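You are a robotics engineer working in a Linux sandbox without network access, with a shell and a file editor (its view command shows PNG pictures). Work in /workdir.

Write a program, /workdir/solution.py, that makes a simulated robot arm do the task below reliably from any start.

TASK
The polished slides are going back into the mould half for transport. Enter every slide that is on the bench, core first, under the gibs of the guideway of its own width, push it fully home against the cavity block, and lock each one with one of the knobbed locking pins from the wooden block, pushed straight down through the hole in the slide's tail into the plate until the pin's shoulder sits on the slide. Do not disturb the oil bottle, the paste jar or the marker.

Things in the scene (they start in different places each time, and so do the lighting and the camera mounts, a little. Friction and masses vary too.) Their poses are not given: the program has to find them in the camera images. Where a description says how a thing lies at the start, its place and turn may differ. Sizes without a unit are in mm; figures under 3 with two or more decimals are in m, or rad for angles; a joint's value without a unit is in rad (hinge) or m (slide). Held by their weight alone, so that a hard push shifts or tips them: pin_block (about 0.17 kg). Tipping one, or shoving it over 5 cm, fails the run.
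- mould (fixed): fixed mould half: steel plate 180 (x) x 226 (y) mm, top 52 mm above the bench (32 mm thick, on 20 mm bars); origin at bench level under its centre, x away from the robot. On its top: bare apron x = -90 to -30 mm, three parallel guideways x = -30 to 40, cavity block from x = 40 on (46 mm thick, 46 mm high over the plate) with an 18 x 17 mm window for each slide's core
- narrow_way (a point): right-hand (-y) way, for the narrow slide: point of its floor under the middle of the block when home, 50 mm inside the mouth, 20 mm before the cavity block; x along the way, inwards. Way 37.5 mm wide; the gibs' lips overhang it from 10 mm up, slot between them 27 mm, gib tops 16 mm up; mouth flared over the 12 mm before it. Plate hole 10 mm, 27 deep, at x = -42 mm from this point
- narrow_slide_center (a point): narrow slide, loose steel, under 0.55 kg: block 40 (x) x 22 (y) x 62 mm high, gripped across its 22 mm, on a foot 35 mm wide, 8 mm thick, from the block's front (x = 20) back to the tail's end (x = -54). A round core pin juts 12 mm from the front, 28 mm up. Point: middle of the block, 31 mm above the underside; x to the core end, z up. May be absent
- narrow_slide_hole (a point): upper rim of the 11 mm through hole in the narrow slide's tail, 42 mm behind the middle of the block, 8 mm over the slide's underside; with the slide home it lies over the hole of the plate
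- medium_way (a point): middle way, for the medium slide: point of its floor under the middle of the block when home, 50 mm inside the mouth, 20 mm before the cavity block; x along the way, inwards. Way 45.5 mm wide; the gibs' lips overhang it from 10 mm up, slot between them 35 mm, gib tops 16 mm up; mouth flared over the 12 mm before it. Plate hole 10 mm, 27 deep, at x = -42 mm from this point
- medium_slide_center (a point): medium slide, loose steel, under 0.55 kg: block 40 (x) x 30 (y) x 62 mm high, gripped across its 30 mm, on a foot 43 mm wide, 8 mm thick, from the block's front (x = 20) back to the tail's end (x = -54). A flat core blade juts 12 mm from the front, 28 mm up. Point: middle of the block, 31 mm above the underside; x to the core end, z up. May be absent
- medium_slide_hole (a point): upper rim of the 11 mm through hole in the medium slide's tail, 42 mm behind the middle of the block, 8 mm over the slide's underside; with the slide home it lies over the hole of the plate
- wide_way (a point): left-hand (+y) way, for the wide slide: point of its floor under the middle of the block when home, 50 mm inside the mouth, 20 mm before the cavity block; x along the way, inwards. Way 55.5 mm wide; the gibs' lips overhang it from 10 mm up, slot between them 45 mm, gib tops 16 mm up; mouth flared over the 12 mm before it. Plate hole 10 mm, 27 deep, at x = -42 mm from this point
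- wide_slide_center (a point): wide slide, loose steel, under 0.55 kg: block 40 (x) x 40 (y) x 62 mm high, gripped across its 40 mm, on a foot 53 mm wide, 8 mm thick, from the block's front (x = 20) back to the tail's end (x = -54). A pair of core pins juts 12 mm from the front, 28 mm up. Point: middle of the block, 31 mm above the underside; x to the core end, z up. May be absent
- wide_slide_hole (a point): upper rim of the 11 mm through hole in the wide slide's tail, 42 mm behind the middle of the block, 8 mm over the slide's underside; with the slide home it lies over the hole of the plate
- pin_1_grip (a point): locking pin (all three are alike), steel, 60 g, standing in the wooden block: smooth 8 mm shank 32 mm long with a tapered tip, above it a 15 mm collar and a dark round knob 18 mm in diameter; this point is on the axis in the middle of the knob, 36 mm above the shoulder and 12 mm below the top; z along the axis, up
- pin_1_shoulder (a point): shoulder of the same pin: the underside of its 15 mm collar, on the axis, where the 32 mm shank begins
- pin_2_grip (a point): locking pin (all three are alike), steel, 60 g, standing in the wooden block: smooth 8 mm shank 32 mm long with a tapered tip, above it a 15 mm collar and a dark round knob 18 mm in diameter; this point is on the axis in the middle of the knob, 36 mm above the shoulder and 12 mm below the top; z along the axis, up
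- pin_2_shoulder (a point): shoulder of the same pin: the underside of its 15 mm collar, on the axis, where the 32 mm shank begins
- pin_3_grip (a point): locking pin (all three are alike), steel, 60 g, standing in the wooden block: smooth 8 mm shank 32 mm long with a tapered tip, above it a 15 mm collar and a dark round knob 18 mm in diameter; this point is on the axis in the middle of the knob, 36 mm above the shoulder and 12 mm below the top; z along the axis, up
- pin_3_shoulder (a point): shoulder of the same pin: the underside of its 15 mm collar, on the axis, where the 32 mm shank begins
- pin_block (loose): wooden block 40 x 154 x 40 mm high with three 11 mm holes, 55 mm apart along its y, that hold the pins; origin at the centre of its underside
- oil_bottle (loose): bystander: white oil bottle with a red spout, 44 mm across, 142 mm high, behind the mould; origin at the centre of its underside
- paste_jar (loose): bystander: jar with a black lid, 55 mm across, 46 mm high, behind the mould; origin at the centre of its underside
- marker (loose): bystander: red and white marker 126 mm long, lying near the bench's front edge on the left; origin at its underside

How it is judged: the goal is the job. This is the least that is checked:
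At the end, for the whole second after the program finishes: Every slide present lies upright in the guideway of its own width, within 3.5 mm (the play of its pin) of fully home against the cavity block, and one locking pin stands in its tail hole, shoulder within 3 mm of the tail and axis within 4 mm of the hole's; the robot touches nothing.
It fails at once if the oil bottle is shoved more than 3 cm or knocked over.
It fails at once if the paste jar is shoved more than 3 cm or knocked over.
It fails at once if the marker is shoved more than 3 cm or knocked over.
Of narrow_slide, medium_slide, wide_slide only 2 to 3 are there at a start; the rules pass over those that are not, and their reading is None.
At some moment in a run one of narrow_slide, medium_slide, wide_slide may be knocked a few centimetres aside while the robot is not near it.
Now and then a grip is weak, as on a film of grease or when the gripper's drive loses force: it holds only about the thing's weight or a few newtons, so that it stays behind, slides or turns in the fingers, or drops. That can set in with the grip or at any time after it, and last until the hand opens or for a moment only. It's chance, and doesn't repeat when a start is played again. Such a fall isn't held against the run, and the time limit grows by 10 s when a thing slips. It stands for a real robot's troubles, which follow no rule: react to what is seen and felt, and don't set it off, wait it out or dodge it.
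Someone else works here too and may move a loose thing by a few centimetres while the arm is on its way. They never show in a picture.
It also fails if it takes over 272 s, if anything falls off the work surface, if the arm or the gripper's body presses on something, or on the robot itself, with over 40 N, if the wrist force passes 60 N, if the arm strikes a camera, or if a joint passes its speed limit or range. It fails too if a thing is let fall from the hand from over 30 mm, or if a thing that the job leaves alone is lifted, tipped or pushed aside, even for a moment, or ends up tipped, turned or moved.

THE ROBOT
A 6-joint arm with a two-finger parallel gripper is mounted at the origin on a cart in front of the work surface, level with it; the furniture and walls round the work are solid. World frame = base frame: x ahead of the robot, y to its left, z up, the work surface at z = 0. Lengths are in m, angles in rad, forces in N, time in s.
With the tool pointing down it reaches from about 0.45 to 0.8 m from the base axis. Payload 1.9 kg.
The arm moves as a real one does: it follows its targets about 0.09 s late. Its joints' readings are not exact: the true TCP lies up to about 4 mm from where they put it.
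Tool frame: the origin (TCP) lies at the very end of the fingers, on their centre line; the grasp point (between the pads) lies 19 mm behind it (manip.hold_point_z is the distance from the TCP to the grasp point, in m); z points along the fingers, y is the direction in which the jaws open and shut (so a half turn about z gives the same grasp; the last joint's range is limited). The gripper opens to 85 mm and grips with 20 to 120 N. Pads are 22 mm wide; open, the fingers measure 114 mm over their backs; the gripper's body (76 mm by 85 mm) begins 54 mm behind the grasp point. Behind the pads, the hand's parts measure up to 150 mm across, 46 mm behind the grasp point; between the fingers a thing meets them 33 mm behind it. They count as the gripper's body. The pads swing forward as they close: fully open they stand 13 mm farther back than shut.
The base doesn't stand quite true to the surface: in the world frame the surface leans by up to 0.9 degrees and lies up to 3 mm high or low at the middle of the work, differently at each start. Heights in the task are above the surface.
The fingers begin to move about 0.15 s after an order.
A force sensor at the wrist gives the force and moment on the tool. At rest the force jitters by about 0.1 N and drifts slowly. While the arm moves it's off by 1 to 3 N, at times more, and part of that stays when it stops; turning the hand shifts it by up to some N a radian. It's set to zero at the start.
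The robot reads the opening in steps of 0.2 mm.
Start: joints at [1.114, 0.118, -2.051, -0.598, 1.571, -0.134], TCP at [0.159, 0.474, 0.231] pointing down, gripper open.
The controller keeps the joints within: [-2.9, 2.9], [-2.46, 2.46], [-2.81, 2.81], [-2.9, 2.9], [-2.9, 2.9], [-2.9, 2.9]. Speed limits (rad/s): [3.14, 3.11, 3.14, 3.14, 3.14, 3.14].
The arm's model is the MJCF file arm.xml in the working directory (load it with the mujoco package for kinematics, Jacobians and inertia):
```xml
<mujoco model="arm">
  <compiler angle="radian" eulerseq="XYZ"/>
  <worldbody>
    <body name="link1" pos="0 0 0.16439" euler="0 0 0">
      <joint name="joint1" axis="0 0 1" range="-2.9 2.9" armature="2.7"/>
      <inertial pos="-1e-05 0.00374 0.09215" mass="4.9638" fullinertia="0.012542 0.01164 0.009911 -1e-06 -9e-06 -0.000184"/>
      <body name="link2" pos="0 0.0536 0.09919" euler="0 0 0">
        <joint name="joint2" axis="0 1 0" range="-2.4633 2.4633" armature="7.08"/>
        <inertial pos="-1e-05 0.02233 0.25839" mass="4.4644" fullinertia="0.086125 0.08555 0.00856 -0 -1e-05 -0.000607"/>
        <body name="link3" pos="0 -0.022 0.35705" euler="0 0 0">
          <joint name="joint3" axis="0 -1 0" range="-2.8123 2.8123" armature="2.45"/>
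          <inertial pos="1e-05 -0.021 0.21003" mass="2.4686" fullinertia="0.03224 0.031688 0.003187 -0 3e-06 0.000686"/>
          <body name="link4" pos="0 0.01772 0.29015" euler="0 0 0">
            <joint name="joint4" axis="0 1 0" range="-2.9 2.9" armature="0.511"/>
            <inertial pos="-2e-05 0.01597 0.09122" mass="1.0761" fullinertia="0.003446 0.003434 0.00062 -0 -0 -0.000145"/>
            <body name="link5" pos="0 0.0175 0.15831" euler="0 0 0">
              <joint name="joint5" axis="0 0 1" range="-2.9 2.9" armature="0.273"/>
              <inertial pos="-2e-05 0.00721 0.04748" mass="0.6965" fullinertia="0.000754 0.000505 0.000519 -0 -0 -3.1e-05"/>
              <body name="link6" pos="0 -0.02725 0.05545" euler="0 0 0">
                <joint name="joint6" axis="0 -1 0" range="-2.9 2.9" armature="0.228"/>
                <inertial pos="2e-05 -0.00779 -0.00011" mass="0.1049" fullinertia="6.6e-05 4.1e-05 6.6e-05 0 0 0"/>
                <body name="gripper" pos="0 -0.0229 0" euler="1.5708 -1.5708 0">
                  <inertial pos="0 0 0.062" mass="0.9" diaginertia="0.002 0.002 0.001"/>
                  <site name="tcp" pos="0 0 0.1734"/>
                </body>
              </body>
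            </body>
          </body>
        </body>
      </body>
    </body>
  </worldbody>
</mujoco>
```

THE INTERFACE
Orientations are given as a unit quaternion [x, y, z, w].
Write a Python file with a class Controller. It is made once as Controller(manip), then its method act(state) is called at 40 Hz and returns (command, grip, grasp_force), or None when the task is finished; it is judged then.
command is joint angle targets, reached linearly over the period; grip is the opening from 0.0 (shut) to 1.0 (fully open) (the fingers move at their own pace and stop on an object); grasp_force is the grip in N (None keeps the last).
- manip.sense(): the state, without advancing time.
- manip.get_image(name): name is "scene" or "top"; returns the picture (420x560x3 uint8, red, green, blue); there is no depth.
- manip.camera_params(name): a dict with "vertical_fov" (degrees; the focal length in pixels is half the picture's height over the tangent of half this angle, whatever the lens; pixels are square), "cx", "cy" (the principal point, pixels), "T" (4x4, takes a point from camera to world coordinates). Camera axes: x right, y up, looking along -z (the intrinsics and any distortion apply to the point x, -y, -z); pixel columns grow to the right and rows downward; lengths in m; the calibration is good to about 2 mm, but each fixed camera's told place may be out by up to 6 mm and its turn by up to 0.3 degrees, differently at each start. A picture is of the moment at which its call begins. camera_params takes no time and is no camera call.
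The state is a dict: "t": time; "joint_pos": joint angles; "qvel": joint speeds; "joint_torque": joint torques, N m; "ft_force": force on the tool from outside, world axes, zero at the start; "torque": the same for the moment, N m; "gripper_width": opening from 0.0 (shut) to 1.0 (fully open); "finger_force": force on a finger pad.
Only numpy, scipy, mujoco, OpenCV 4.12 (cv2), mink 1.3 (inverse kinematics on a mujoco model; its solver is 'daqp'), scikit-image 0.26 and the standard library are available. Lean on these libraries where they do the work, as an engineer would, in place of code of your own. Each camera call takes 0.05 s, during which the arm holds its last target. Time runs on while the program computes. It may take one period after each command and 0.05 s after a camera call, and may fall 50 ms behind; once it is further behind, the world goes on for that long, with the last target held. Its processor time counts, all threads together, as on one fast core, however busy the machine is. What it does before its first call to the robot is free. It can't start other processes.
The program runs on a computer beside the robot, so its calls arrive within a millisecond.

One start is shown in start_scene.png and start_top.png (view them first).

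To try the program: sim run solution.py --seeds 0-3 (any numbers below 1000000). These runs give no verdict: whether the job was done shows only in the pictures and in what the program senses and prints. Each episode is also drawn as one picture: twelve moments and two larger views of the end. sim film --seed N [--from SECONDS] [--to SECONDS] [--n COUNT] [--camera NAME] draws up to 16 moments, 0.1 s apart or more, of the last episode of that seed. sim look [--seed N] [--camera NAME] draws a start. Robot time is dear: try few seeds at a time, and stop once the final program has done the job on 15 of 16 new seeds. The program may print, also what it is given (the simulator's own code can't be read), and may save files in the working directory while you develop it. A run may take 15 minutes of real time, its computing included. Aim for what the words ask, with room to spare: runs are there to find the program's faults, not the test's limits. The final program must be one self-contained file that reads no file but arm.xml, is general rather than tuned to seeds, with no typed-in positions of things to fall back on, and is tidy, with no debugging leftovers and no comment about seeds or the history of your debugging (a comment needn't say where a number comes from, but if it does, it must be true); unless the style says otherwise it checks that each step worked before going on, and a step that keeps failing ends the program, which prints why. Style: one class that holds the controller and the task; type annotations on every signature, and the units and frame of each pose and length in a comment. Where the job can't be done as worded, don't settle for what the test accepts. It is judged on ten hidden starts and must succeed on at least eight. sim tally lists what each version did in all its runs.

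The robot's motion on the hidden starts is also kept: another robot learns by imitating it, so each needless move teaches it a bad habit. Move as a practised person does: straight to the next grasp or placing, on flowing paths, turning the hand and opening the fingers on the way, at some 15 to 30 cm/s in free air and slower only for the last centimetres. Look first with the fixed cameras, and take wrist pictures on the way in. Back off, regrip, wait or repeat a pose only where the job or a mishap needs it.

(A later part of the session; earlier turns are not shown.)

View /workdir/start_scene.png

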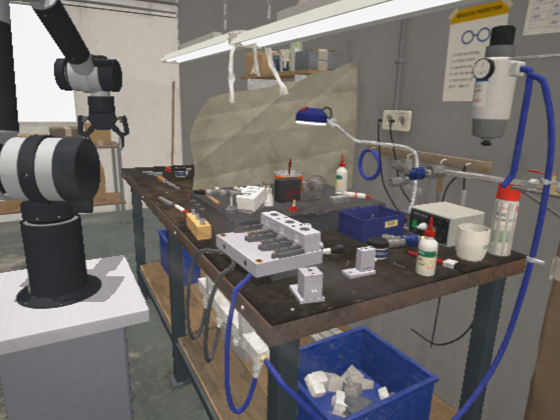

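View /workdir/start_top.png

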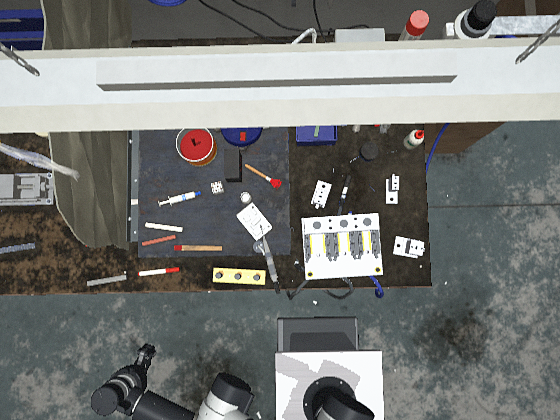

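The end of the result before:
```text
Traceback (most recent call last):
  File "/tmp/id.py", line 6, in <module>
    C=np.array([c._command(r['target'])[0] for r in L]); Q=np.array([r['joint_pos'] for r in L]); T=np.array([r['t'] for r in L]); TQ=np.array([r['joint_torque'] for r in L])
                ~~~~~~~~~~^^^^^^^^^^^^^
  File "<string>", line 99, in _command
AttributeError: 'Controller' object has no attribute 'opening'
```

```bash
cd /workdir; sed -i 's/c.joints=L/c.opening=c.grip=0; c.joints=L/' /tmp/id.py; python /tmp/id.py
```

```text
0.09 [6.41 8.8  5.53 9.67 0.02 6.15]
0.095 [5.42 7.14 4.79 7.61 0.02 4.74]
0.1 [4.46 5.49 4.06 5.66 0.02 3.36]
0.11 [2.66 2.31 2.7  2.91 0.02 1.3 ]
39.81 [-0.05 -1.13  0.22 -1.27  0.07] [0. 0. 0.] [0. 0. 0.] 5.7
39.86 [-0.02 -1.13  0.25 -1.26  0.07] [0. 0. 0.] [0. 0. 0.] 5.7
39.91 [-0.03 -1.14  0.22 -1.25  0.04] [ 0.   -0.03  0.  ] [ 0.   -1.7   0.13] 5.7
39.96 [-0.    2.05 -0.15 -4.31  0.07] [ 0.   -0.12  0.01] [ 0.   -1.94  0.17] 5.7
40.01 [-0.04  3.89 -0.89 -1.52  0.08] [ 0.   -0.28  0.02] [ 0.   -3.6   0.39] 5.7
40.06 [-0.06  5.5  -2.64  0.59  0.09] [-0.   -0.44  0.05] [-0.   -3.09  0.54] 5.7
40.11 [-0.03  5.96 -4.89  1.25  0.07] [ 0.   -0.59  0.08] [ 0.   -2.95  0.79] 5.7
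40.16 [-0.04  5.89 -5.89  1.72  0.07] [ 0.   -0.73  0.13] [-0.   -2.71  1.1 ] 5.7
40.21 [-0.03  5.56 -5.86  2.21  0.08] [ 0.   -0.86  0.19] [ 0.   -2.32  1.45] 5.7
40.26 [-0.02  5.78 -5.79  1.29  0.06] [-0.   -0.94  0.26] [-0.   -0.39  1.31] 5.6
40.31 [-0.02  5.28 -5.59 -0.11  0.05] [-0.   -0.91  0.32] [-0.38  1.01  1.17] 2.6
40.36 [ 0.95  3.99 -5.17 -1.02 -1.26] [-0.05 -0.85  0.39] [-1.24  1.58  1.32] -7.3
40.41 [ 3.39  3.19 -5.27 -2.65 -2.34] [-0.12 -0.75  0.44] [-1.49  2.81  0.64] -11.8
40.46 [ 5.21  2.35 -5.37 -4.52 -0.67] [-0.19 -0.58  0.45] [-1.48  3.39 -0.14] -12.3
40.51 [ 6.18  1.31 -5.12 -5.55 -0.34] [-0.27 -0.42  0.43] [-1.45  3.09 -0.49] -12.1
40.56 [ 6.62  0.85 -4.92 -6.22 -0.33] [-0.34 -0.27  0.4 ] [-1.46  2.79 -0.71] -12.1
40.61 [ 6.9   0.94 -4.97 -6.73 -0.05] [-0.41 -0.14  0.36] [-1.14  2.54 -1.06] -11.0
40.66 [ 7.32  1.17 -5.14 -7.17 -0.57] [-0.44 -0.02  0.29] [-0.34  2.06 -1.41] -9.3
40.71 [ 7.21  0.13 -5.15 -6.72 -1.11] [-0.45  0.07  0.23] [-0.09  1.42 -1.15] -8.0
40.76 [ 6.95 -1.9  -5.06 -6.06 -1.42] [-0.45  0.12  0.18] [ 0.01  0.64 -0.55] -7.6
40.81 [ 6.65 -2.77 -5.01 -5.12 -1.54] [-0.45  0.13  0.17] [ 0.03  0.02 -0.03] -7.4
40.86 [ 6.47 -2.44 -5.38 -4.54 -1.6 ] [-0.45  0.13  0.17] [ 0.03 -0.02 -0.  ] -7.3
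40.91 [ 6.31 -1.89 -5.72 -4.26 -1.61] [-0.45  0.13  0.17] [ 0.03 -0.01  0.01] -7.3
40.96 [ 6.23 -1.55 -5.84 -4.2  -1.62] [-0.45  0.13  0.17] [ 0.03 -0.01  0.01] -7.3
41.01 [ 6.19 -1.41 -5.81 -4.2  -1.62] [-0.45  0.13  0.17] [ 0.03 -0.01  0.01] -7.3
41.06 [ 6.18 -1.41 -5.8  -4.22 -1.64] [-0.45  0.13  0.17] [ 0.03 -0.01  0.01] -7.3
41.11 [ 6.17 -1.39 -5.78 -4.23 -1.67] [-0.44  0.13  0.17] [ 0.03 -0.01  0.01] -7.4
41.16 [ 6.19 -1.4  -5.76 -4.25 -1.64] [-0.44  0.13  0.17] [ 0.02 -0.02 -0.01] -7.4
41.21 [ 6.17 -1.42 -5.75 -4.21 -1.63] [-0.44  0.13  0.17] [ 0.03 -0.01  0.  ] -7.4
41.26 [ 6.19 -1.41 -5.77 -4.22 -1.68] [-0.44  0.13  0.17] [ 0.03 -0.01  0.01] -7.4
41.31 [ 6.2  -1.42 -5.76 -4.23 -1.67] [-0.44  0.12  0.17] [ 0.03 -0.01  0.01] -7.4
41.36 [ 6.21 -1.41 -5.75 -4.23 -1.67] [-0.44  0.12  0.17] [ 0.03 -0.01  0.01] -7.3
41.41 [ 6.18 -1.38 -5.77 -4.19 -1.67] [-0.44  0.12  0.17] [ 0.02 -0.02 -0.  ] -7.4
41.46 [ 6.2  -1.4  -5.77 -4.22 -1.69] [-0.44  0.12  0.17] [ 0.02 -0.01 -0.  ] -7.4
41.51 [ 6.19 -1.39 -5.77 -4.21 -1.7 ] [-0.43  0.12  0.18] [ 0.03 -0.01  0.01] -7.4
41.56 [ 6.22 -1.38 -5.78 -4.22 -1.69] [-0.43  0.12  0.18] [ 0.03 -0.01  0.01] -7.4
41.61 [ 6.18 -1.4  -5.78 -4.21 -1.69] [-0.43  0.12  0.18] [ 0.02 -0.01  0.  ] -7.3
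41.66 [ 6.19 -1.39 -5.78 -4.21 -1.71] [-0.43  0.12  0.18] [ 0.02 -0.01 -0.  ] -7.4
41.71 [ 6.2  -1.39 -5.75 -4.21 -1.71] [-0.43  0.12  0.18] [ 0.02 -0.01  0.  ] -7.4
41.76 [ 6.2  -1.39 -5.78 -4.2  -1.72] [-0.43  0.12  0.18] [ 0.03 -0.    0.01] -7.4
41.81 [ 6.21 -1.35 -5.81 -4.24 -1.72] [-0.43  0.12  0.18] [ 0.03  0.06 -0.05] -7.4
41.86 [ 6.22 -1.22 -5.94 -4.86 -1.74] [-0.43  0.13  0.17] [ 0.04  0.46 -0.46] -7.3
41.91 [ 6.26 -1.35 -5.88 -4.98 -1.77] [-0.42  0.16  0.13] [ 0.08  0.75 -0.75] -7.2
41.96 [ 6.28 -1.56 -5.67 -1.85 -1.9 ] [-0.42  0.21  0.09] [ 0.18  1.02 -1.02] -6.9
42.01 [ 6.46 -1.76 -5.81 -0.46 -2.25] [-0.4   0.27  0.03] [ 0.58  1.27 -1.4 ] -5.4
42.06 [ 6.8  -1.98 -5.18 -1.16 -3.22] [-0.35  0.32 -0.05] [ 1.43  1.04 -1.57] -3.2
42.11 [ 6.67 -2.03 -1.92 -1.66 -4.07] [-0.27  0.37 -0.12] [ 1.64  1.01 -1.45] -1.6
42.16 [ 6.34 -1.96  0.23 -2.31 -4.67] [-0.19  0.43 -0.19] [ 1.63  1.14 -1.25] -0.9
42.21 [ 6.13 -2.28  0.91 -1.37 -5.1 ] [-0.1   0.47 -0.24] [ 1.66  0.17 -0.43] -0.7
42.26 [ 5.75 -2.27  0.71  0.78 -5.04] [-0.03  0.44 -0.23] [ 1.09 -1.    0.53] -2.1
42.31 [ 5.37 -1.32 -0.03  2.32 -4.36] [-0.    0.39 -0.19] [ 0.19 -1.16  0.91] -4.3
42.36 [ 5.38 -0.5  -0.72  3.13 -3.81] [ 0.    0.33 -0.15] [ 0.   -1.24  0.85] -4.0
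42.41 [ 5.39 -0.05 -0.92  3.52 -3.55] [ 0.    0.26 -0.11] [-0.   -1.35  0.73] -3.7
42.46 [ 5.39  0.03 -0.85  3.73 -3.48] [-0.    0.19 -0.07] [ 0.   -1.45  0.65] -4.3
42.51 [ 5.39 -0.05 -0.6   3.63 -2.77] [ 0.    0.12 -0.04] [ 0.   -1.36  0.54] -6.1
42.56 [ 5.3  -0.09 -0.31  2.86 -2.07] [ 0.    0.07 -0.02] [ 0.   -0.86  0.32] -6.7
42.61 [ 4.71 -0.34 -0.03  1.75 -1.76] [-0.    0.04 -0.01] [-0.   -0.17  0.06] -6.3
42.66 [ 3.94 -1.05  0.35  1.   -1.43] [ 0.    0.04 -0.01] [0. 0. 0.] -6.0
42.71 [ 3.06 -1.64  0.58  0.56 -1.14] [-0.    0.04 -0.01] [0. 0. 0.] -5.9
42.76 [ 2.32 -1.78  0.57  0.34 -0.93] [-0.    0.04 -0.01] [-0.  0.  0.] -5.8
42.81 [ 1.66 -1.57  0.43  0.25 -0.76] [ 0.    0.04 -0.01] [0. 0. 0.] -5.8
42.86 [ 1.13 -1.21  0.26  0.2  -0.61] [-0.    0.04 -0.01] [-0.  0.  0.] -5.8
42.91 [ 0.76 -0.85  0.12  0.12 -0.47] [ 0.    0.04 -0.01] [0. 0. 0.] -5.8
42.96 [ 0.46 -0.53  0.05  0.04 -0.41] [ 0.    0.04 -0.01] [-0.  0.  0.] -5.8
43.01 [ 0.27 -0.31  0.02 -0.03 -0.34] [ 0.    0.04 -0.01] [0. 0. 0.] -5.8
43.06 [ 0.14 -0.15 -0.01 -0.08 -0.26] [-0.    0.04 -0.01] [-0.  0.  0.] -5.9
```

```bash
cd /workdir; cat > dev/head.py <<'E'
"""Put the slides back into the mould half and lock each one with a pin.

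Things are found by drawing their shapes over the top camera's picture.  The slides are set
on the apron and pushed home by feel; then the pins are fetched and pushed in.

Units: m, rad, N and s, except the outlines of the shapes, which are drawn in mm.
Frames: "seen" is the world frame as the top camera tells it, with the bench at z = 0; "arm" is
the world frame as the joint readings tell it.  They differ by some mm, learnt from the contacts.
A thing's pose is [x, y, z, yaw] of its origin, on its underside, in the seen frame.
A hand pose is [x, y, z, yaw, lean] of the grasp point in the arm frame: fingers down, jaws
across the yaw direction, the wrist leaning towards that direction by lean.
"""
from collections import Counter, deque
from collections.abc import Generator, Iterable, Sequence
from typing import Any

import cv2
import mujoco
import numpy as np
from scipy.spatial.transform import Rotation

Array = np.ndarray
Command = tuple[Array, float, float]        # joint targets (rad), opening (0..1), grip (N)
Steps = Generator[Command, None, Any]       # a piece of the task, one command per period
Part = tuple[int, list[Array]]              # a tone and its quadrilaterals (mm, own frame)
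Shape = tuple[Array, Array, Array]          # quads (m, own frame), part-by-quad table, tones
View = tuple[str, Array, Array, Array]      # camera, picture, background, usable pixels

DT = 0.025                                  # s, control period
TRIES = 5                                   # for each slide and each pin
PICTURE = (420, 560)                        # rows, columns
BLUR = 1.7                                  # pixels, width of an edge in the pictures
BRIGHT, SHADED, DARK = range(3)             # tones of a shape's faces

# Slides (slide frame), m.
WIDTH = {"narrow": 0.022, "medium": 0.030, "wide": 0.040}       # of the block
SLIDE_TOP, TAIL_TOP, HOLE_X = 0.062, 0.008, -0.042
SLIDE_GRIP = np.array([-0.003, 0.0, 0.046])                     # place of the grasp point
# Mould (mould frame), m.
WAY_Y = {"narrow": -0.0735, "medium": -0.0060, "wide": 0.0705}  # measured in top pictures
PLATE_TOP, GIB_TOP, CAVITY_TOP = 0.052, 0.068, 0.098
ENTRY_X, MOUTH_X, HOME_X = -0.068, -0.050, 0.020                # of the middle of a slide's block
# Pins and their block (block frame), m.
PIN_Y = (0.0, 0.055, -0.055)                # in order of use: the one nearest the clutter last
BLOCK_TOP, SHANK, KNOB, PIN_TOP = 0.040, 0.032, 0.018, 0.048
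PIN_GRIP = 0.042                            # grasp point over the pin's shoulder
# The left of the bench (seen frame, m) is taken up by a tray and tools, which are passed over.
CLUTTER_Y, CLUTTER_TOP = 0.16, 0.135
# Robot.
STROKE, FINGER_TIP = 0.085, 0.019           # m: full opening; finger ends below the grasp point
FIRM, LIGHT = 50.0, 20.0                    # N; the light grip slips before the wrist is overloaded
WRIST_LIMIT, ELBOW_LIMIT = 2.87, 2.56       # rad, used range of joints 6 and 3
SPEED, ACCEL, TURN_SPEED = 0.30, 0.9, 1.9   # m/s, m/s^2, rad/s in free air
CREEP = 0.010                               # m/s, into a contact
UP = np.array([0.0, 0.0, 1.0, 0.0, 0.0])    # in a hand pose


class Controller:
    """Sees, plans and moves; the task is a generator that yields one command per period."""

E
cat > dev/motion.py <<'E'
    def __init__(self, manip: Any) -> None:
        self.manip = manip
        self.model = mujoco.MjModel.from_xml_path("arm.xml")
        self.data = mujoco.MjData(self.model)
        self.shapes = {name: self._slide_shape(name) for name in WIDTH}
        self.shapes["mould"] = self._mould_shape()
        self.shapes["pin"] = self._shape(self._pin_parts(0, 0))
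        self.cameras: dict[str, tuple[Array, float, Array]] = {}    # pose, focal length, centre
        for name in ("top", "scene"):
            told = manip.camera_params(name)
            focal = PICTURE[0] / 2 / np.tan(np.radians(told["vertical_fov"]) / 2)
            self.cameras[name] = np.array(told["T"]), focal, np.array([told["cx"], told["cy"]])

        self.state = manip.sense()
        self.joints = np.array(self.state["joint_pos"])     # rad, last command
        self.hand = self._hand_pose(self.joints)            # measured hand pose
        self.target = self.hand.copy()                      # commanded hand pose
        self.speed = 0.0                                    # m/s, of the target
        self.opening, self.grip = STROKE, FIRM              # m, N, as commanded
        self.wrenches: deque[Array] = deque(maxlen=4)       # N and N m, world axes
        self.held = 0.0                                     # m, width of the thing in the hand
        self.taken_at = self.hand                           # hand pose where it was taken
        self.slipped = False                                # whether it has moved in the fingers

        self.poses: dict[str, Array] = {}                   # of "mould", "block" and the slides
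        self.pictures: dict[str, Array] = {}                # top picture that gave a loose pose
        self.background = np.zeros(PICTURE, np.float32)     # top picture without the slides
        self.unsure: set[str] = set()                       # things that need finding again
        self.loose: list[str] = []                          # slides that are not home
        self.holes: dict[str, Array] = {}                   # tail holes at home, m, arm frame
        self.locked: dict[str, Array] = {}                  # top picture before the pin went in
        self.pins = list(PIN_Y)                             # pins still in the block
        self.offset = np.zeros(3)                           # m, arm frame minus seen frame
        self.spread = np.eye(2) * 0.003 ** 2                # m^2, covariance of its x and y
        self.pin_offset: Array | None = None                # m, where a pin sat minus its aim
        self.script = self._task()

    def act(self, state: dict[str, Any]) -> Command | None:
        self.state = state
        self.hand = self._hand_pose(state["joint_pos"])
        self.wrenches.append(np.r_[state["ft_force"], state["torque"]])
        return next(self.script, None)

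    # ------------------------------------------------------------------ the task

    def _task(self) -> Steps:
        """Slides first, then pins, then a last look; a step that goes wrong is tried again."""
        try:
            self._survey()
        except RuntimeError as trouble:
            print(f"stopped: {trouble}")
            return
        failures: Counter[str] = Counter()
        while True:
            unlocked = [name for name in WAY_Y if name in self.holes and name not in self.locked]
            if self.loose:
                name = max(self.loose, key=self._priority)
                step, job = f"entering the {name} slide", self._enter(name)
            elif unlocked:
                step, job = f"locking the {unlocked[-1]} slide", self._lock(unlocked[-1])
            else:
                step, job = "the last look", self._finish()
            try:
                if (yield from job):
                    print(f"done: {', '.join(self.locked)} home and locked")
                    return
            except RuntimeError as trouble:
                failures[step] += 1
                print(f"{self.state['t']:.1f} s, {step}: {trouble}")
                yield from self._put_back()
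                if failures[step] >= TRIES:
                    print(f"stopped: {step} failed {TRIES} times")
                    yield from self._move(self.target + 0.08 * UP)
                    return

    def _priority(self, name: str) -> float:
        """A slide on the mould is in the way of the others; else the leftmost comes first."""
        return self.poses[name][1] + 10 * self.poses[name][2]

    def _enter(self, name: str) -> Steps:
        """Take a slide from wherever it stands and bring it home in its way."""
        careful = name in self.unsure
        while True:
            if name in self.unsure:
                yield from self._find_again(name)
            slide = self.poses[name]
            x, y, yaw = self._in_mould(slide)
            in_way = (slide[2] == PLATE_TOP and x > ENTRY_X and abs(y - WAY_Y[name]) < 0.004
                      and abs(yaw) < 0.12)
            if in_way:
                slide = self._way_pose(name, x)
            pick, entry, turn = self._plan_grasp(name, slide)
            self.opening = WIDTH[name] + (0.018 if slide[2] else 0.026)
            if (yield from self._approach(name, pick, slide[2] + SLIDE_TOP, careful)):
                yield from self._grasp(WIDTH[name])
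                if not turn:
                    break
                yield from self._turn_slide(name, turn)

        self.unsure.add(name)
        self.pictures[name] = self.pictures.get(name, self.background)
        grip_x = self._heading(slide) @ (self.hand[:3] - slide[:3])
        if not in_way:
            yield from self._set_on_apron(name, entry)
        yield from self._push_home(name, grip_x, self._heading(slide))
        self.unsure.discard(name)
        self.loose.remove(name)
        yield from self._release(WIDTH[name] + 0.018)

    def _plan_grasp(self, name: str, slide: Array) -> tuple[Array, Array, float]:
        """Hand poses for taking a slide and for setting it on the apron, and the angle (rad) by
        which the slide must be turned first if no one grasp serves for both."""
        places = slide, self._way_pose(name, ENTRY_X), self._way_pose(name, HOME_X)
        for lean in np.arange(0, 0.36, 0.05):   # leaning outwards unfolds the elbow near the base
            if abs(self._solve(self._slide_grasp(places[1], False, lean))[2]) < ELBOW_LIMIT:
                break
        options = []
        for flip in (False, True):
            poses = [self._slide_grasp(place, flip, lean) for place in places]
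            wrist = np.array([self._solve(pose)[5] for pose in poses])
            if np.abs(wrist).max() < WRIST_LIMIT:
                options.append((abs(wrist[0] - self.joints[5]) + abs(wrist[1] - wrist[0]), poses))
            elif not flip:
                excess = np.sign(wrist[0]) * (abs(wrist[0]) - WRIST_LIMIT + 0.08)
        if not options:
            return poses[0], poses[1], excess
        poses = options[int(np.argmin([travel for travel, _ in options]))][1]
        return poses[0], poses[1], 0.0

    def _slide_grasp(self, slide: Array, flip: bool, lean: float) -> Array:
        """Hand pose on a slide's block, leaning towards its core; flip turns the hand half round."""
        pose = np.r_[self._place(slide, SLIDE_GRIP) + self.offset, slide[3] + np.pi * flip,
                     -lean if flip else lean]
        pose[3] -= 2 * np.pi * np.round(self._solve(pose)[5] / (-2 * np.pi))
        return pose

    def _turn_slide(self, name: str, angle: float) -> Steps:
        """Turn the held slide where it stands and let go, so that the wrist can reach round it."""
        turned = self.target + (0, 0, 0, angle, 0)
        self.unsure.add(name)
        self.grip = LIGHT
        yield from self._run(self._timed(np.array([self.target, self.target + 0.004 * UP,
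                                                   turned + 0.004 * UP]), CREEP))
        yield from self._lower(turned[2] - 0.003)
        yield from self._release(self.held + 0.026)
        centre = np.r_[self._place(self.poses[name], SLIDE_GRIP * (1, 1, 0)),
                       self.poses[name][3] + angle]
        self.poses[name] = np.r_[self._place(centre, SLIDE_GRIP * (-1, -1, 0)), centre[3]]
        self.pictures.pop(name, None)
        self.unsure.discard(name)

    def _set_on_apron(self, name: str, entry: Array) -> Steps:
        """Carry the held slide to the front of its way and lower it until it touches the plate."""
        height = self._ceiling(entry, 0.075, name) + SLIDE_GRIP[2] + 0.020
        margin = 0.005 if self.holes else 0.008
        path = self._timed(self._route(entry + margin * UP, height), CREEP)
        descent = np.flatnonzero(path[:, 2] > path[:, 2].max() - 0.002)[-1]
        try:
            if not (yield from self._run(path[:descent])):
                raise RuntimeError("the slide struck something")
            self.grip = LIGHT
            if (yield from self._run(path[descent:])):
                if not (yield from self._lower(entry[2] - 0.012)):
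                    raise RuntimeError("the slide did not meet the apron")
        finally:
            if not self.held:       # it lies about where the hand lost it
                self.poses[name] = np.r_[self.hand[:2], 0.0, self.poses[name][3]]
        if np.linalg.norm(self.hand[:2] - entry[:2]) > 0.010:
            raise RuntimeError("the slide struck something")
        self.poses[name] = self._way_pose(name, ENTRY_X)
        self.taken_at = entry
        if self.slipped or self.hand[2] > entry[2] + 0.009:
            self.slipped = True
            yield from self._regrip(entry)
        else:
            self.offset[2] += self.hand[2] - entry[2]

    def _push_home(self, name: str, grip_x: float, heading: Array) -> Steps:
        """Push the held slide along its way, yielding sideways and up, until it stops at home.

        grip_x (m) is the hand's place (arm frame) less the slide's (seen frame) along heading,
        the slide's x axis, when it was taken.
        """
        self.grip = LIGHT
        home = self._way_pose(name, HOME_X)
        axes = Rotation.from_euler("z", home[3]).as_matrix()
        lever = (axes[:, 0] - heading)[:2]
        home_x = grip_x + lever @ self.offset[:2]       # of the hand, from home along the way
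        doubt = np.sqrt(lever @ self.spread @ lever + 0.0015 ** 2)
        tare = self.tare
        for _ in range(4):
            for _ in range(round(8 / DT)):
                self._check_grip()
                wrench = self.wrenches[-1] - tare
                force = wrench[:3] @ axes
                left = home_x - (self.hand[:3] - home[:3]) @ axes[:, 0]
                self.poses[name] = self._way_pose(name, min(HOME_X, HOME_X - left))
                if force[0] < -9 or left < -0.004 - 2 * doubt:
                    break
                ahead = home_x - (self.target[:3] - home[:3]) @ axes[:, 0] - 2 * doubt
                speed = np.interp(ahead, (0, 0.012, 0.055, 0.068), (CREEP, 0.07, 0.07, 0.03))
                speed *= np.clip(1.4 - np.hypot(*force[:2]) / 9, 0.15, 1)
                give = (force - force.clip((0, -2, 1), (0, 2, 6))) * (0, 0.0012, 0.0004)
                yield self._step(axes @ (give + (min(speed, self.speed + 0.008), 0, 0)))
            contact = self.hand.copy()
            yield self._command(np.r_[contact[:3] - 0.0004 * axes[:, 0], self.target[3:]])
            if left < -0.004 - 2 * doubt:
                raise RuntimeError("the fingers slid along the slide")
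            if left < 0.004 + 2 * doubt:
                break
            # Caught on the way: the moment about the fingers tells which corner.
            shift = -0.004 * np.sign(wrench[5]) if HOME_X - left < MOUTH_X - 0.004 else 0.0
            self.dbg('stall', left, wrench, shift)
            yield from self._move(self.target + np.r_[axes @ (-0.004, shift, 0), 0, 0], 0.03)
            self.slipped = True
            yield from self._regrip(self.target)
            self.grip = LIGHT
        else:
            raise RuntimeError("the slide sticks in its way")

        found = (contact[:3] - home[:3]) @ axes
        self._learn(axes[:2, 1], found[1], 0.0010)
        if not self.slipped:
            self._learn(lever, found[0] - grip_x, 0.0013)
        self.dbg('home', name, found * 1e3, left * 1e3, doubt * 1e3, lever, self.offset * 1e3)
        self.poses[name] = home
        self.holes[name] = self._place(home, (HOLE_X, found[1], TAIL_TOP + self.offset[2]))

    def _learn(self, direction: Array, value: float, error: float) -> None:
        """Kalman update of the frames' offset from its measured product with direction (m)."""
        gain = self.spread @ direction / (direction @ self.spread @ direction + error ** 2)
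        self.offset[:2] += gain * (value - direction @ self.offset[:2])
        self.spread -= np.outer(gain, direction @ self.spread)

    def _lock(self, name: str) -> Steps:
        """Fetch a pin and push it down through the tail of a slide."""
        careful = "block" in self.unsure
        while True:
            if "block" in self.unsure:
                yield from self._find_again("block")
            if not self.pins:
                raise RuntimeError("no pin is left in the block")
            block = self.poses["block"]
            pick = np.r_[self._place(block, (0, self.pins[0], BLOCK_TOP + PIN_GRIP))
                         + self.offset * (1, 1, 0.5), block[3] + np.pi / 2, 0]
            self.opening = KNOB + 0.022
            if (yield from self._approach("block", pick, BLOCK_TOP + PIN_TOP, careful)):
                break
        picture = self.manip.get_image("top")
        self._inspect(picture)
        if self.loose:
            return
        self.unsure.add("block")
        yield from self._grasp(KNOB)

        forward = self._heading(self.poses["mould"])
        aim = self.holes[name] + forward * (forward @ self.offset) + (0, 0, PIN_GRIP)
        seat = np.r_[aim if self.pin_offset is None else aim + self.pin_offset,
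                     self.poses["mould"][3], 0]
        doubt = 0.007 if self.pin_offset is None else 0.003
        path = self._timed(self._route(seat + (SHANK + max(doubt, 0.006)) * UP,
                                       CLUTTER_TOP + SHANK + PIN_GRIP + 0.015), 1.5 * CREEP)
        descent = np.flatnonzero(path[:, 2] > path[:, 2].max() - 0.002)[-1]
        if not (yield from self._run(path[:descent])):
            raise RuntimeError("the pin struck something")
        self.grip = LIGHT
        yield from self._run(path[descent:])
        yield from self._seat_pin(seat, doubt)
        self.dbg('pin', name, (self.hand[:3] - aim) * 1e3, self.slipped)
        if not self.slipped:
            self.pin_offset = self.hand[:3] - aim
        self.pins.pop(0)
        self.locked[name] = picture
        self.pictures["block"] = picture
        self.unsure.discard("block")
        yield from self._release(KNOB + 0.022)

    def _seat_pin(self, seat: Array, doubt: float) -> Steps:
        """Lower the held pin to the hand pose seat, whose height is good to doubt (m); where its
        tip lands beside the hole, feel for the hole close by."""
        axes = Rotation.from_euler("z", seat[3]).as_matrix()
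        shifts = [(3.5, 0), (-3.5, 0), (7, 0), (-7, 0), (2, 3.5), (2, -3.5), (-2, 3.5), (-2, -3.5),
                  (6, 3.5), (6, -3.5), (-6, 3.5), (-6, -3.5), (10, 0), (-10, 0)]    # mm, mould axes
        rim = seat[2] + SHANK
        for shift in shifts:
            quick = seat[2] + doubt + 0.002, rim - TAIL_TOP - doubt
            touched = yield from self._lower(seat[2] - 0.015, 1.5 * CREEP, quick, 6.0)
            short = self.hand[2] - seat[2]
            self.dbg('touch', short * 1e3, touched, self.wrenches[-1] - self.tare)
            if short < 0.011:
                self.slipped |= not touched
                return
            if short > SHANK - TAIL_TOP / 2 - doubt:
                aside = seat[:3] + 1e-3 * axes @ (*shift, 0)
            else:
                aside = self.hand[:3] + 0.002 * axes[:, 0]
            above = self.target + 0.003 * UP
            yield from self._run(self._timed(np.array([self.target, above,
                                                       np.r_[aside[:2], above[2:]]]), 0.0, 0.04))
        raise RuntimeError("the pin does not find its hole")

    def _finish(self) -> Steps:
        """Withdraw the hand and check the work; true if all is well."""
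        yield from self._make_way([self._knob(name) for name in list(self.locked)[-1:]], 0.012)
        self._inspect(self.manip.get_image("top"))
        return not self.loose and len(self.locked) == len(self.holes)

    # ------------------------------------------------------------------ handling

    def _approach(self, name: str, pick: Array, top: float, careful: bool) -> Steps:
        """Bring the open hand to pick, round a thing whose top is at the given height (m).

        The thing is looked at once more, as late as the arm leaves it in sight; false if it has
        moved.  A careful approach passes the top slowly.
        """
        level = top + self.offset[2] + FINGER_TIP       # the finger ends pass the top here
        height = max(self._ceiling(pick, 0.075) + FINGER_TIP + 0.025, level + 0.05)
        if careful:
            path = self._timed(self._route(np.r_[pick[:2], level + 0.006, pick[3:]], height), CREEP)
        else:
            path = self._timed(self._route(pick, height))
        last = np.flatnonzero(path[:, 2] > level + 0.04)[-1]
        if name in self.pictures:
            outline = self._silhouette("top", self._loose_shape(name), self.poses[name], 0)
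            moment = next((k for k in range(last, -1, -4) if self._uncovered(
                self._solve(path[max(k - 4, 0)]))[outline].mean() > 0.25), 0)
            yield from self._run(path[:moment])
            path = path[moment:]
            if self._has_moved(name):
                self.unsure.add(name)
                yield from self._run(path[np.minimum((0, 1, 2, 2, 3), len(path) - 1)])
                return False
        free = yield from self._run(path)
        if free and careful:
            free = not (yield from self._lower(level - 0.007))
            if free:
                free = yield from self._move(pick, 0.1)
        if not free:
            self.unsure.add(name)
            raise RuntimeError("the fingers landed on something")
        return True

    def _grasp(self, width: float) -> Steps:
        """Close the fingers firmly on a thing of the given width (m) and check that it is held."""
        self.opening, self.grip, self.slipped = 0.0, FIRM, False
        self.tare = np.mean(self.wrenches, axis=0)
        squeezed = 0
        for _ in range(round(1.2 / DT)):
            yield self._command(self.target)
            squeezed += self.state["finger_force"] > 8
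            if squeezed >= 4:
                break
        gap = self.state["gripper_width"] * STROKE
        if abs(gap - width + 0.001) > 0.003:
            self.unsure.update(self.loose)
            yield from self._release(max(gap, width) + 0.018)
            raise RuntimeError(f"the fingers closed to {gap * 1e3:.0f} mm, not {width * 1e3:.0f}")
        self.held, self.taken_at = width, self.target.copy()

    def _release(self, opening: float) -> Steps:
        """Open the fingers to the given width (m) and wait until they are well on their way."""
        self.held, self.opening = 0.0, opening
        for _ in range(round(1.0 / DT)):
            yield self._command(self.target)
            if self.state["gripper_width"] * STROKE > opening - 0.010:
                break

    def _regrip(self, pose: Array) -> Steps:
        """Let a slide settle flat on the plate and take it afresh at the given hand pose."""
        width, slipped = self.held, self.slipped
        yield from self._release(width + 0.016)
        yield from self._move(pose, 0.08)
        yield from self._grasp(width)
        self.slipped = slipped

    def _check_grip(self) -> None:
        """Notice a grip that weakens; raise if the thing has left the fingers."""
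        if self.held and self.state["gripper_width"] * STROKE < self.held - 0.006:
            self.opening, self.held = self.held + 0.022, 0.0
            raise RuntimeError("it slipped out of the fingers")
        if self.held and self.grip == FIRM and self.state["finger_force"] < 0.6 * FIRM:
            if not self.slipped: self.dbg('weak', self.state["finger_force"], self.hand - self.taken_at)
            self.slipped = True

    def _put_back(self) -> Steps:
        """After a mishap: come to rest, and set down whatever is still held where it was taken."""
        yield from self._halt()
        if not self.held:
            return
        width, self.grip = self.held, LIGHT
        try:
            if self.target[2] > self.taken_at[2] + 0.010:
                above = self.taken_at + (SHANK + 0.006 if width == KNOB else 0.008) * UP
                height = self._ceiling(above, 0.075) + SHANK + PIN_GRIP + 0.015
                yield from self._run(self._timed(self._route(above, height), CREEP))
            yield from self._lower(self.taken_at[2] - 0.012, 2 * CREEP)
        except RuntimeError as trouble:
            print(f"putting it back: {trouble}")
        yield from self._release(width + 0.018)

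    def _make_way(self, points: Sequence[Array], radius: float) -> Steps:
        """Move the empty hand by the least that lets the top camera see the given places
        (m, seen frame) and radius (m) round them."""
        mask = np.zeros(PICTURE, np.uint8)
        for pixel in self._project("top", np.array(points)):
            cv2.circle(mask, pixel.round().astype(int), round(radius / 0.0028), 1, -1)
        wanted = mask > 0
        if self._uncovered(self.state["joint_pos"])[wanted].all() and self.target[2] > 0.17:
            return
        for angle in np.outer(np.arange(0, 0.9, 0.06), (1, -1)).ravel():
            goal = self.target + (0, 0, 0, angle, -self.target[4])
            goal[:3] = self._place(np.r_[0, 0, 0, angle], self.target[:3])
            goal[:2] *= max(1, 0.43 / np.hypot(*goal[:2]))
            goal[2] = 0.20
            if self._uncovered(self._solve(goal))[wanted].all():
                break
        yield from self._run(self._timed(self._route(goal, goal[2])))
        for _ in range(4):
            yield self._command(self.target)

    # ------------------------------------------------------------------ moving

    def _hand_pose(self, joints: Array) -> Array:
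        """Hand pose at the given joint angles (rad)."""
        self.data.qpos[:] = joints
        mujoco.mj_kinematics(self.model, self.data)
        axes = self.data.site_xmat[0].reshape(3, 3)
        yaw = np.arctan2(axes[0, 1], -axes[1, 1])
        yaw += 2 * np.pi * np.round((joints[0] - joints[5] - yaw) / (2 * np.pi))
        return np.r_[self.data.site_xpos[0] - self.manip.hold_point_z * axes[:, 2], yaw,
                     -np.arcsin(axes[2, 0])]

    def _solve(self, pose: Array) -> Array:
        """Joint angles (rad) for a hand pose, by Newton's method; the last joint is not wrapped."""
        turn = Rotation.from_euler("xyz", [np.pi, pose[4], pose[3]])
        tcp = pose[:3] + turn.apply((0, 0, self.manip.hold_point_z))
        bearing = np.arctan2(pose[1], pose[0]) - 0.13
        joints = np.r_[bearing, self.joints[1:4], np.pi / 2, bearing - pose[3]]
        jacobian = np.zeros((6, 6))
        for _ in range(20):
            self.data.qpos[:] = joints
            mujoco.mj_kinematics(self.model, self.data)
            mujoco.mj_comPos(self.model, self.data)
            mujoco.mj_jacSite(self.model, self.data, jacobian[:3], jacobian[3:], 0)
            now = Rotation.from_matrix(self.data.site_xmat[0].reshape(3, 3))
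            error = np.r_[tcp - self.data.site_xpos[0], (turn * now.inv()).as_rotvec()]
            step = np.linalg.solve(jacobian, error)
            joints += step / max(1, np.abs(step).max() / 0.4)
            if np.abs(step).max() < 1e-3:
                break
        return joints

    def _command(self, pose: Array) -> Command:
        """The command that takes the hand to a pose within this period."""
        self.speed = float(np.linalg.norm(pose[:3] - self.target[:3])) / DT
        self.target, self.joints = pose.copy(), self._solve(pose)
        return self.joints, self.opening / STROKE, self.grip

    def _step(self, velocity: Array) -> Command:
        """The command for one period at a velocity (m/s, arm frame)."""
        return self._command(self.target + np.r_[velocity * DT, 0, 0])

    def _halt(self) -> Steps:
        """Let the arm catch up with its target."""
        for _ in range(4):
            yield self._command(self.target)

    def _route(self, goal: Array, height: float) -> Array:
        """Hand poses from the target to goal: up, round the base at height (m), and down."""
        start, t = self.target, np.linspace(0, 1, 30)
        bend = min(0.5, 0.07 / (np.linalg.norm(goal[:2] - start[:2]) + 1e-6))
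        first, second = max(height, start[2]), max(height, goal[2])
        leave, arrive = max(start[2], first - 0.04), max(goal[2], second - 0.04)
        along = np.r_[0, bend * t ** 2, bend + (1 - 2 * bend) * t, 1 - bend * (1 - t) ** 2, 1]
        z = np.r_[start[2], first + (leave - first) * (1 - t) ** 2,
                  first + (second - first) * t * t * (3 - 2 * t),
                  second + (arrive - second) * t ** 2, goal[2]]
        a, b = (np.r_[np.hypot(*p[:2]), np.arctan2(p[1], p[0]), p[3:]] for p in (start, goal))
        radius, angle, yaw, lean = (a + np.outer(along, b - a)).T
        return np.c_[radius * np.cos(angle), radius * np.sin(angle), z, yaw, lean]

    def _ceiling(self, goal: Array, radius: float, skip: str = "") -> float:
        """Height (m, arm frame) of the tallest thing within radius (m) of the route to goal."""
        track = self._route(goal, 0.0)[::3, :2]
        rows = (-0.09, PLATE_TOP), (-0.035, GIB_TOP), (0.04, CAVITY_TOP), (0.086, CAVITY_TOP)
        points = [self._place(self.poses["mould"],
                              [(x, y, z) for x, z in rows for y in np.linspace(-0.11, 0.11, 9)])]
        points += [self._place(pose, [(x, y, SLIDE_TOP) for x in (-0.02, 0.02) for y in (-0.02, 0.02)])
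                   for name, pose in self.poses.items() if name in WIDTH and name != skip]
        tops = np.concatenate(points)
        near = np.linalg.norm(tops[:, None, :2] - track, axis=2).min(axis=1) < radius
        clutter = CLUTTER_TOP if track[:, 1].max() > CLUTTER_Y else 0.0
        return tops[near, 2].max(initial=clutter) + self.offset[2]

    def _timed(self, path: Array, final: float = 0.0, top: float = SPEED) -> Array:
        """One hand pose per period along a path, from the present speed to final (m/s)."""
        metric = np.array([1, 1, 1, SPEED / TURN_SPEED, SPEED])
        length = np.r_[0, np.cumsum(np.linalg.norm(np.diff(path, axis=0) * metric, axis=1) + 1e-9)]
        s = np.linspace(0, length[-1], int(length[-1] / 0.002) + 4)
        points = np.array([np.interp(s, length, column) for column in path.T]).T
        bend = np.linalg.norm(np.gradient(np.gradient(points * metric, s, axis=0), s, axis=0), axis=1)
        square = np.minimum(top ** 2, 1.5 * ACCEL / (bend + 1e-6))      # of the speed
        square[0], square[-1] = min(self.speed, top) ** 2, final ** 2
        gained, shed = 2 * ACCEL * s, 1.4 * ACCEL * s
        square = np.minimum.accumulate(square - gained) + gained
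        square = np.minimum.accumulate((square + shed)[::-1])[::-1] - shed
        speed = np.sqrt(square.clip(1e-8))
        time = np.r_[0, np.cumsum(2 * np.diff(s) / (speed[1:] + speed[:-1]))]
        ticks = np.linspace(0, time[-1], int(time[-1] / DT) + 2)[1:]
        return np.array([np.interp(ticks, time, column) for column in points.T]).T

    def _run(self, path: Array) -> Steps:
        """Follow timed hand poses; stop and return false on meeting resistance."""
        limit = np.linalg.norm(self.wrenches[-1][:3]) + 12
        for pose in path:
            yield self._command(pose)
            self._check_grip()
            if np.linalg.norm(self.wrenches[-1][:3]) > limit:
                self.dbg('bump', self.wrenches[-1], self.hand)
                yield self._command(np.r_[self.hand[:3], self.target[3:]] + 0.001 * UP)
                self.speed = 0.0
                return False
        return True

    def _move(self, goal: Array, top: float = SPEED) -> Steps:
        """Move straight to a hand pose at up to top (m/s); false on meeting resistance."""
        return (yield from self._run(self._timed(np.array([self.target, goal]), 0.0, top)))

    def _lower(self, floor: float, speed: float = CREEP, quick: tuple[float, float] = (0.0, 0.0),
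               press: float = 3.5) -> Steps:
        """Go down, yielding sideways, until the hand presses with press (N): true; or to floor
        (m, arm frame): false.  Between the two heights of quick no contact is expected."""
        for tick in range(round(12 / DT)):
            if tick <= 4 and np.linalg.norm(self.wrenches[-1][:3]) < np.linalg.norm(self.tare[:3]) + 6:
                self.tare = np.mean(self.wrenches, axis=0)
            force = (self.wrenches[-1] - self.tare)[:3]
            if force[2] > press:
                yield self._command(np.r_[self.target[:2], self.hand[2] + 0.0002, self.target[3:]])
                return True
            if self.target[2] < floor:
                break
            down = 0.045 if quick[0] < self.target[2] < quick[1] else speed
            down *= np.clip(1.5 - np.hypot(*force[:2]) / 6, 0.3, 1)
            yield self._step(np.r_[0.0015 * (force[:2] - force[:2].clip(-2, 2)), -down])
            self._check_grip()
        return False

E
python - <<'E'
s=open('/workdir/dev/vision.py').read()
s=s[:s.index("    def _reach_mask")]
s=s.replace("np.zeros((420, 560), np.uint8)","np.zeros(PICTURE, np.uint8)")
s=s.replace('''    def _block_shape(self, pins: Iterable[float]) -> Shape:
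        """The wooden block with pins at the given y (m, block frame)."""
        parts = [part for y in pins for part in self._pin_parts(1e3 * y, 40)]
''','''    def _loose_shape(self, name: str) -> Shape:
        """A slide, or the wooden block with the pins that are still in it."""
        if name != "block":
            return self.shapes[name]
        parts = [part for y in self.pins for part in self._pin_parts(1e3 * y, 40)]
''')
s=s.replace('''    def _project(self''','''    @staticmethod
    def _heading(pose: Array) -> Array:
        """Unit vector along the x axis of a pose."""
        return np.array([np.cos(pose[3]), np.sin(pose[3]), 0.0])

    def _way_pose(self, name: str, x: float) -> Array:
        """Pose of a slide in line with its way, the middle of its block at x (m, mould frame)."""
        mould = self.poses["mould"]
        return np.r_[self._place(mould, (x, WAY_Y[name], PLATE_TOP)), mould[3]]

    def _knob(self, name: str) -> Array:
        """Top of the pin in a locked slide (m, seen frame)."""
        return self._place(self._way_pose(name, HOME_X), (HOLE_X, 0, TAIL_TOP + PIN_TOP))

    def _in_mould(self, pose: Array) -> tuple[float, float, float]:
        """x, y (m) and yaw (rad) of a pose in the mould frame."""
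        mould = self.poses["mould"]
        x, y, _ = self._place(np.r_[0, 0, 0, -mould[3]], pose[:3] - mould[:3])
        return x, y, (pose[3] - mould[3] + np.pi) % (2 * np.pi) - np.pi

    def _project(self''',1)
s+='''    def _uncovered(self, joints: Array) -> Array:
        """Mask of the top picture's pixels that the robot leaves free at the joint angles (rad)."""
        self.data.qpos[:] = joints
        mujoco.mj_kinematics(self.model, self.data)
        link, tcp = self.data.xpos, self.data.site_xpos[0]
        _, across, down = self.data.site_xmat[0].reshape(3, 3).T
        sideways = self.data.xaxis[3]
        rods = [(link[2], link[3], 0.09), (link[3], link[4], 0.075), (link[4], link[5], 0.043),
                (link[4] - 0.06 * sideways, link[4] + 0.02 * sideways, 0.06),
                (tcp - 0.27 * down, tcp - 0.085 * down, 0.043)]
        half = self.state["gripper_width"] * STROKE / 2
        for side in (across, -across):
            knuckle = tcp - 0.07 * down + (0.035 + half / 2) * side
            rods += [(tcp - 0.10 * down, knuckle, 0.021),
                     (knuckle, tcp - 0.005 * down + (half + 0.008) * side, 0.016)]
        mask = np.ones(PICTURE, np.uint8)
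        to_world, focal, _ = self.cameras["top"]
        for a, b, radius in rods:
            ends = self._project("top", np.array([a, b])).round().astype(int)
            cv2.line(mask, *ends, 0, round(2 * radius * focal / (to_world[2, 3] - max(a[2], b[2])) + 5))
        return mask > 0

    def _view(self, name: str, picture: Array) -> View:
        """A top picture, just taken, made ready for finding the named loose thing."""
        usable = self._uncovered(self.state["joint_pos"])
        if name == "block":
            wood = self._wood(picture)
            return "top", wood, np.minimum(wood, 0.2), usable
        for other in WIDTH:
            if other != name and other in self.poses and other not in self.unsure:
                usable &= ~self._silhouette("top", self.shapes[other], self.poses[other], 1)
        return "top", self._steel(picture), self.background, usable

    def _match(self, view: View, shape: Shape, near: Array, radius: float,
               yaws: Iterable[float]) -> tuple[Array, float, float]:
        """Search within radius (m) of the pose near, then refine; returns as _fit does."""
        return self._fit([view], shape, self._search([view], shape, near, radius, yaws)[0], 7)

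    def _survey(self) -> None:
        """Find the mould, the pin block and the slides."""
        picture, side = (self.manip.get_image(camera) for camera in ("top", "scene"))
        angle = np.linspace(-0.75, 0.9, 20)
        arc = np.c_[np.cos(angle), np.sin(angle), 0 * angle]
        outline = self._project("top", np.r_[0.30 * arc, 0.83 * arc[::-1]]).astype(np.int32)
        reach = cv2.fillPoly(np.zeros(PICTURE, np.uint8), [outline], 1) > 0
        image, everywhere = self._steel(picture), np.ones(PICTURE, bool)
        dark = np.minimum(image, 0.25)
        for name, view, shape, areas in (
                ("mould", ("top", image, dark, everywhere), self.shapes["mould"], (1500, 9000)),
                ("block", self._view("block", picture), self._loose_shape("block"), (350, 1100))):
            for near in self._blobs((view[1] > 0.5) & reach, *areas, PLATE_TOP):
                pose, _, share = self._match(view, shape, near, 0.045, np.arange(-0.4, 0.41, 0.08))
                if share > 0.5:
                    self.poses[name] = pose
                    break
            else:
                raise RuntimeError(f"the {name} is not to be seen")

        bench = reach & ~self._silhouette("top", self.shapes["mould"], self.poses["mould"], 1)
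        fits = []
        for near in self._blobs((image > 0.5) & bench, 100, 1100, SLIDE_TOP / 2):
            if near[1] < CLUTTER_Y:
                rivals = [self._match(("top", image, dark, bench), self.shapes[name], near, 0.024,
                                      np.arange(0, 2 * np.pi, np.pi / 10)) for name in WIDTH]
                best = int(np.argmax([evidence for _, evidence, _ in rivals]))
                fits.append((*rivals[best], list(WIDTH)[best]))
        self.background = image.copy()
        self.dbg([(f[3], round(f[1]), round(f[2], 2)) for f in fits])
        for k in np.argsort([-share for _, _, share, _ in fits]):
            pose, evidence, share, name = fits[k]
            if evidence > 90 and share > 0.4 and name not in self.loose:
                self.poses[name] = pose
                self.loose.append(name)
                covered = self._silhouette("top", self.shapes[name], pose, 2) & bench
                self.background[covered] = np.median(image[bench])
        if len(self.loose) < 2:
            raise RuntimeError(f"only {len(self.loose)} of the slides can be seen")
        self.pictures = dict.fromkeys([*self.loose, "block"], picture)

        # The scene camera errs independently: across its line of sight, meet it half way.
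        image, mould = self._steel(side), self.poses["mould"]
        pose, _, share = self._fit([("scene", image, np.minimum(image, 0.3), everywhere)],
                                   self.shapes["mould"], mould, 8, (0, 2))
        sight = mould[:2] - self.cameras["scene"][0][:2, 3]
        across = np.array([sight[1], -sight[0]]) / np.linalg.norm(sight)
        if share > 0.4:
            self._learn(across, across @ (pose - mould)[:2], 0.0035)
        self.dbg('survey', {k: v.round(3) for k, v in self.poses.items()}, 'scene', (pose - mould) * 1e3, self.offset * 1e3)

    def _has_moved(self, name: str) -> bool:
        """Whether a loose thing, as far as the arm leaves it in sight, differs from its picture."""
        _, now, _, usable = self._view(name, self.manip.get_image("top"))
        before = (self._wood if name == "block" else self._steel)(self.pictures[name])
        shape = self._loose_shape(name)
        inside = self._silhouette("top", shape, self.poses[name], 0)
        around = self._silhouette("top", shape, self.poses[name], 5) & ~inside
        gone = inside & (before > 0.65) & (now < 0.3)
        come = around & (before < 0.3) & (now > 0.6)
        self.dbg('look', name, (inside & usable).sum(), (gone & usable).sum(), (come & usable).sum())
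        return ((gone | come) & usable).sum() > 12

    def _find_again(self, name: str) -> Steps:
        """Get the arm out of the picture and find a loose thing near where it was."""
        near = self.poses[name]
        yield from self._make_way([near[:3]], 0.10)
        picture = self.manip.get_image("top")
        view, shape = self._view(name, picture), self._loose_shape(name)
        if name == "block":
            fits = [self._match(view, shape, near, 0.07, near[3] + np.arange(-0.6, 0.61, 0.1))]
        else:
            fits = []
            for level in (0.0, PLATE_TOP, GIB_TOP, CAVITY_TOP):
                fit = self._match(view, shape, np.r_[near[:2], level, 0], 0.10,
                                  self.poses["mould"][3] + np.arange(0, 2 * np.pi, np.pi / 10))
                self.dbg('level', fit, self._supports(fit[0]))
                if level in self._supports(fit[0]):
                    fits.append(fit)
                    if fit[2] > 0.65:
                        break
        self.dbg('again', fits)
        if not fits or max(share for _, _, share in fits) < 0.3:
            raise RuntimeError("it is not standing anywhere near")
        self.poses[name] = fits[int(np.argmax([evidence for _, evidence, _ in fits]))][0]
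        self.pictures[name] = picture
        self.unsure.discard(name)
        if name == "block":
            self.pins = [y for y in PIN_Y if self._knob_shows(view[1], self.poses[name], y)]

    def _knob_shows(self, wood: Array, block: Array, y: float) -> bool:
        """Whether a knob hides the wood over the block's hole at y (m, block frame)."""
        pin = np.r_[self._place(block, (0, y, BLOCK_TOP)), 0]
        self.dbg('knob', y, wood[self._silhouette("top", self.shapes["pin"], pin, 0)].mean())
        return wood[self._silhouette("top", self.shapes["pin"], pin, 0)].mean() < 0.45

    def _supports(self, pose: Array) -> tuple[float, ...]:
        """Heights (m) of the surfaces that a slide at this place could stand on."""
        x, y, _ = self._in_mould(pose)
        if max(abs(x) - 0.09, abs(y) - 0.113) > 0:
            return (0.0,)
        return (CAVITY_TOP,) if x > 0.04 else (PLATE_TOP, GIB_TOP) if x > -0.045 else (PLATE_TOP,)

    def _inspect(self, picture: Array) -> None:
        """Check in a top picture, just taken, that the slides are home and their pins stand;
        what is not goes back on the list of things to do."""
        image, usable = self._steel(picture), self._uncovered(self.state["joint_pos"])
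        for name in list(self.holes):
            home = self._way_pose(name, HOME_X)
            if name in self.locked:
                pin = np.r_[self._knob(name) - (0, 0, PIN_TOP), 0]
                knob = (self._silhouette("top", self.shapes["pin"], pin, 0) & usable
                        & (self._steel(self.locked[name]) > 0.65))
                self.dbg('inspect pin', name, knob.sum(), knob.any() and (image[knob] < 0.55).mean())
                if knob.sum() > 8 and (image[knob] < 0.55).mean() < 0.3:
                    print(f"no pin stands in the {name} slide")
                    del self.locked[name]
            elif usable[self._silhouette("top", self.shapes[name], home, 0)].all():
                pose, evidence, _ = self._fit([("top", image, self.background, usable)],
                                              self.shapes[name], home, 4, (0, 1))
                self.dbg('inspect', name, (np.array(self._in_mould(pose)[:2]) - (HOME_X, WAY_Y[name])) * 1e3, evidence, _)
                if evidence < 15 or self._in_mould(pose)[0] < HOME_X - 0.003:
                    print(f"the {name} slide is not home")
                    del self.holes[name]
                    self.loose.append(name)
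                    self.unsure.add(name)
'''
open('/workdir/dev/vision.py','w').write(s)
s=open('/workdir/dev/motion.py').read()
s=s.replace("        self.held = 0.0                                     # m","        self.tare = np.zeros(6)                             # the same, with nothing touched\n        self.held = 0.0                                     # m")
open('/workdir/dev/motion.py','w').write(s)
E
cat > dev/wrap.py <<'E'


import pickle, time
np.set_printoptions(precision=3, suppress=True, linewidth=200, legacy='1.25')
_Base = Controller
class Controller(_Base):
    def dbg(s,*a): print('   [%.1f]'%s.state['t'],*[round(x,3) if isinstance(x,float) else x for x in a])
    def __init__(s, manip):
        p={n:manip.camera_params(n) for n in('top','scene')}
        k='%06d'%int(1e6*p['top']['T'][0,3]); print('log',k)
        s.f=open('/workdir/logs/%s.pkl'%k,'wb'); pickle.dump(('cams',p),s.f)
        class M:
            hold_point_z=manip.hold_point_z
            def sense(_): return manip.sense()
            def camera_params(_,n): return manip.camera_params(n)
            def get_image(_,n):
                im=manip.get_image(n); pickle.dump(('pic',(s.state['t'],n,im,s.state,dict(s.poses))),s.f); return im
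        super().__init__(M())
    def act(s,st):
        t0=time.process_time()
        try: r=super().act(st)
        except Exception:
            import traceback; print(traceback.format_exc()); r=None
        g=s.script; names=[]
        while g is not None and getattr(g,'gi_frame',None) is not None:
            names.append(g.gi_code.co_name[1:]); g=g.gi_yieldfrom
        pickle.dump(('log',dict(st,tcp=s.hand[:4].copy(),target=s.target[:4].copy(),tag='/'.join(names[1:]),opening=s.opening,cpu=time.process_time()-t0)),s.f); s.f.flush()
        return r
E
cat >> dev/common.py <<'E'
def readlog(k):
    d={'log':[],'pic':[],'cams':[]}
    with open('/workdir/logs/%s.pkl'%k,'rb') as f:
        while True:
            try: a,b=pickle.load(f)
            except Exception: break
            d[a].append(b)
    return d
E
sed -i "s#^d=pickle.*#from common import *; d=readlog(sys.argv[1])#" dev/show.py
cp logs/419412.pkl /tmp/old0.pkl
cat > dev/t1.py <<'E'
import sys,time; sys.path.insert(0,'/workdir/dev')
from common import *
exec(open('/workdir/dev/head.py').read()+open('/workdir/dev/motion.py').read()+open('/workdir/dev/vision.py').read())
np.set_printoptions(precision=3, suppress=True, linewidth=200, legacy='1.25')
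Controller.dbg=lambda s,*a: print('   ',*a)
class Fake:
    hold_point_z=.0187
    def __init__(s,d): s.d=d
    def get_image(s,n): return s.d[n][0]
    def camera_params(s,n): return s.d[n+'_p']
    def sense(s): return s.d['state']
if __name__=='__main__':
  D=load()
  for d in D:
    c=Controller(Fake(d)); t=time.process_time(); c._survey(); print(time.process_time()-t)
    for n in c.loose:
        a,b,turn=c._plan_grasp(n,c.poses[n]); print('      ',n,c._solve(a),c._solve(b),b[4],turn)
  o=pickle.load(open('/tmp/old0.pkl','rb')); c=Controller(Fake(D[0])); c._survey(); ims=[]
  for p in [p for p in o['pics'] if p[1]=='top'][7:43:3]:
    c.state=p[3]; m=c._uncovered(p[3]['joint_pos']); im=cv2.resize(p[2],None,fx=2,fy=2)
    cv2.drawContours(im,cv2.findContours(cv2.resize((~m).astype(np.uint8),None,fx=2,fy=2),0,1)[0],-1,(0,255,0)); ims.append(im[280:700,400:960])
  cv2.imwrite('/tmp/m.png',np.vstack([np.hstack(ims[i:i+3]) for i in (0,3,6,9)])[:,:,::-1])
  for k,h in ((29,('narrow','medium')),(31,('narrow','medium')),(20,('narrow','medium'))):
    p=[p for p in o['pics'] if p[1]=='top'][k]; c.state=p[3]; c.holes=dict.fromkeys(h); t=time.process_time(); c._inspect(p[2]); print(time.process_time()-t)
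E
export OMP_NUM_THREADS=1 OPENBLAS_NUM_THREADS=1; python dev/t1.py
```

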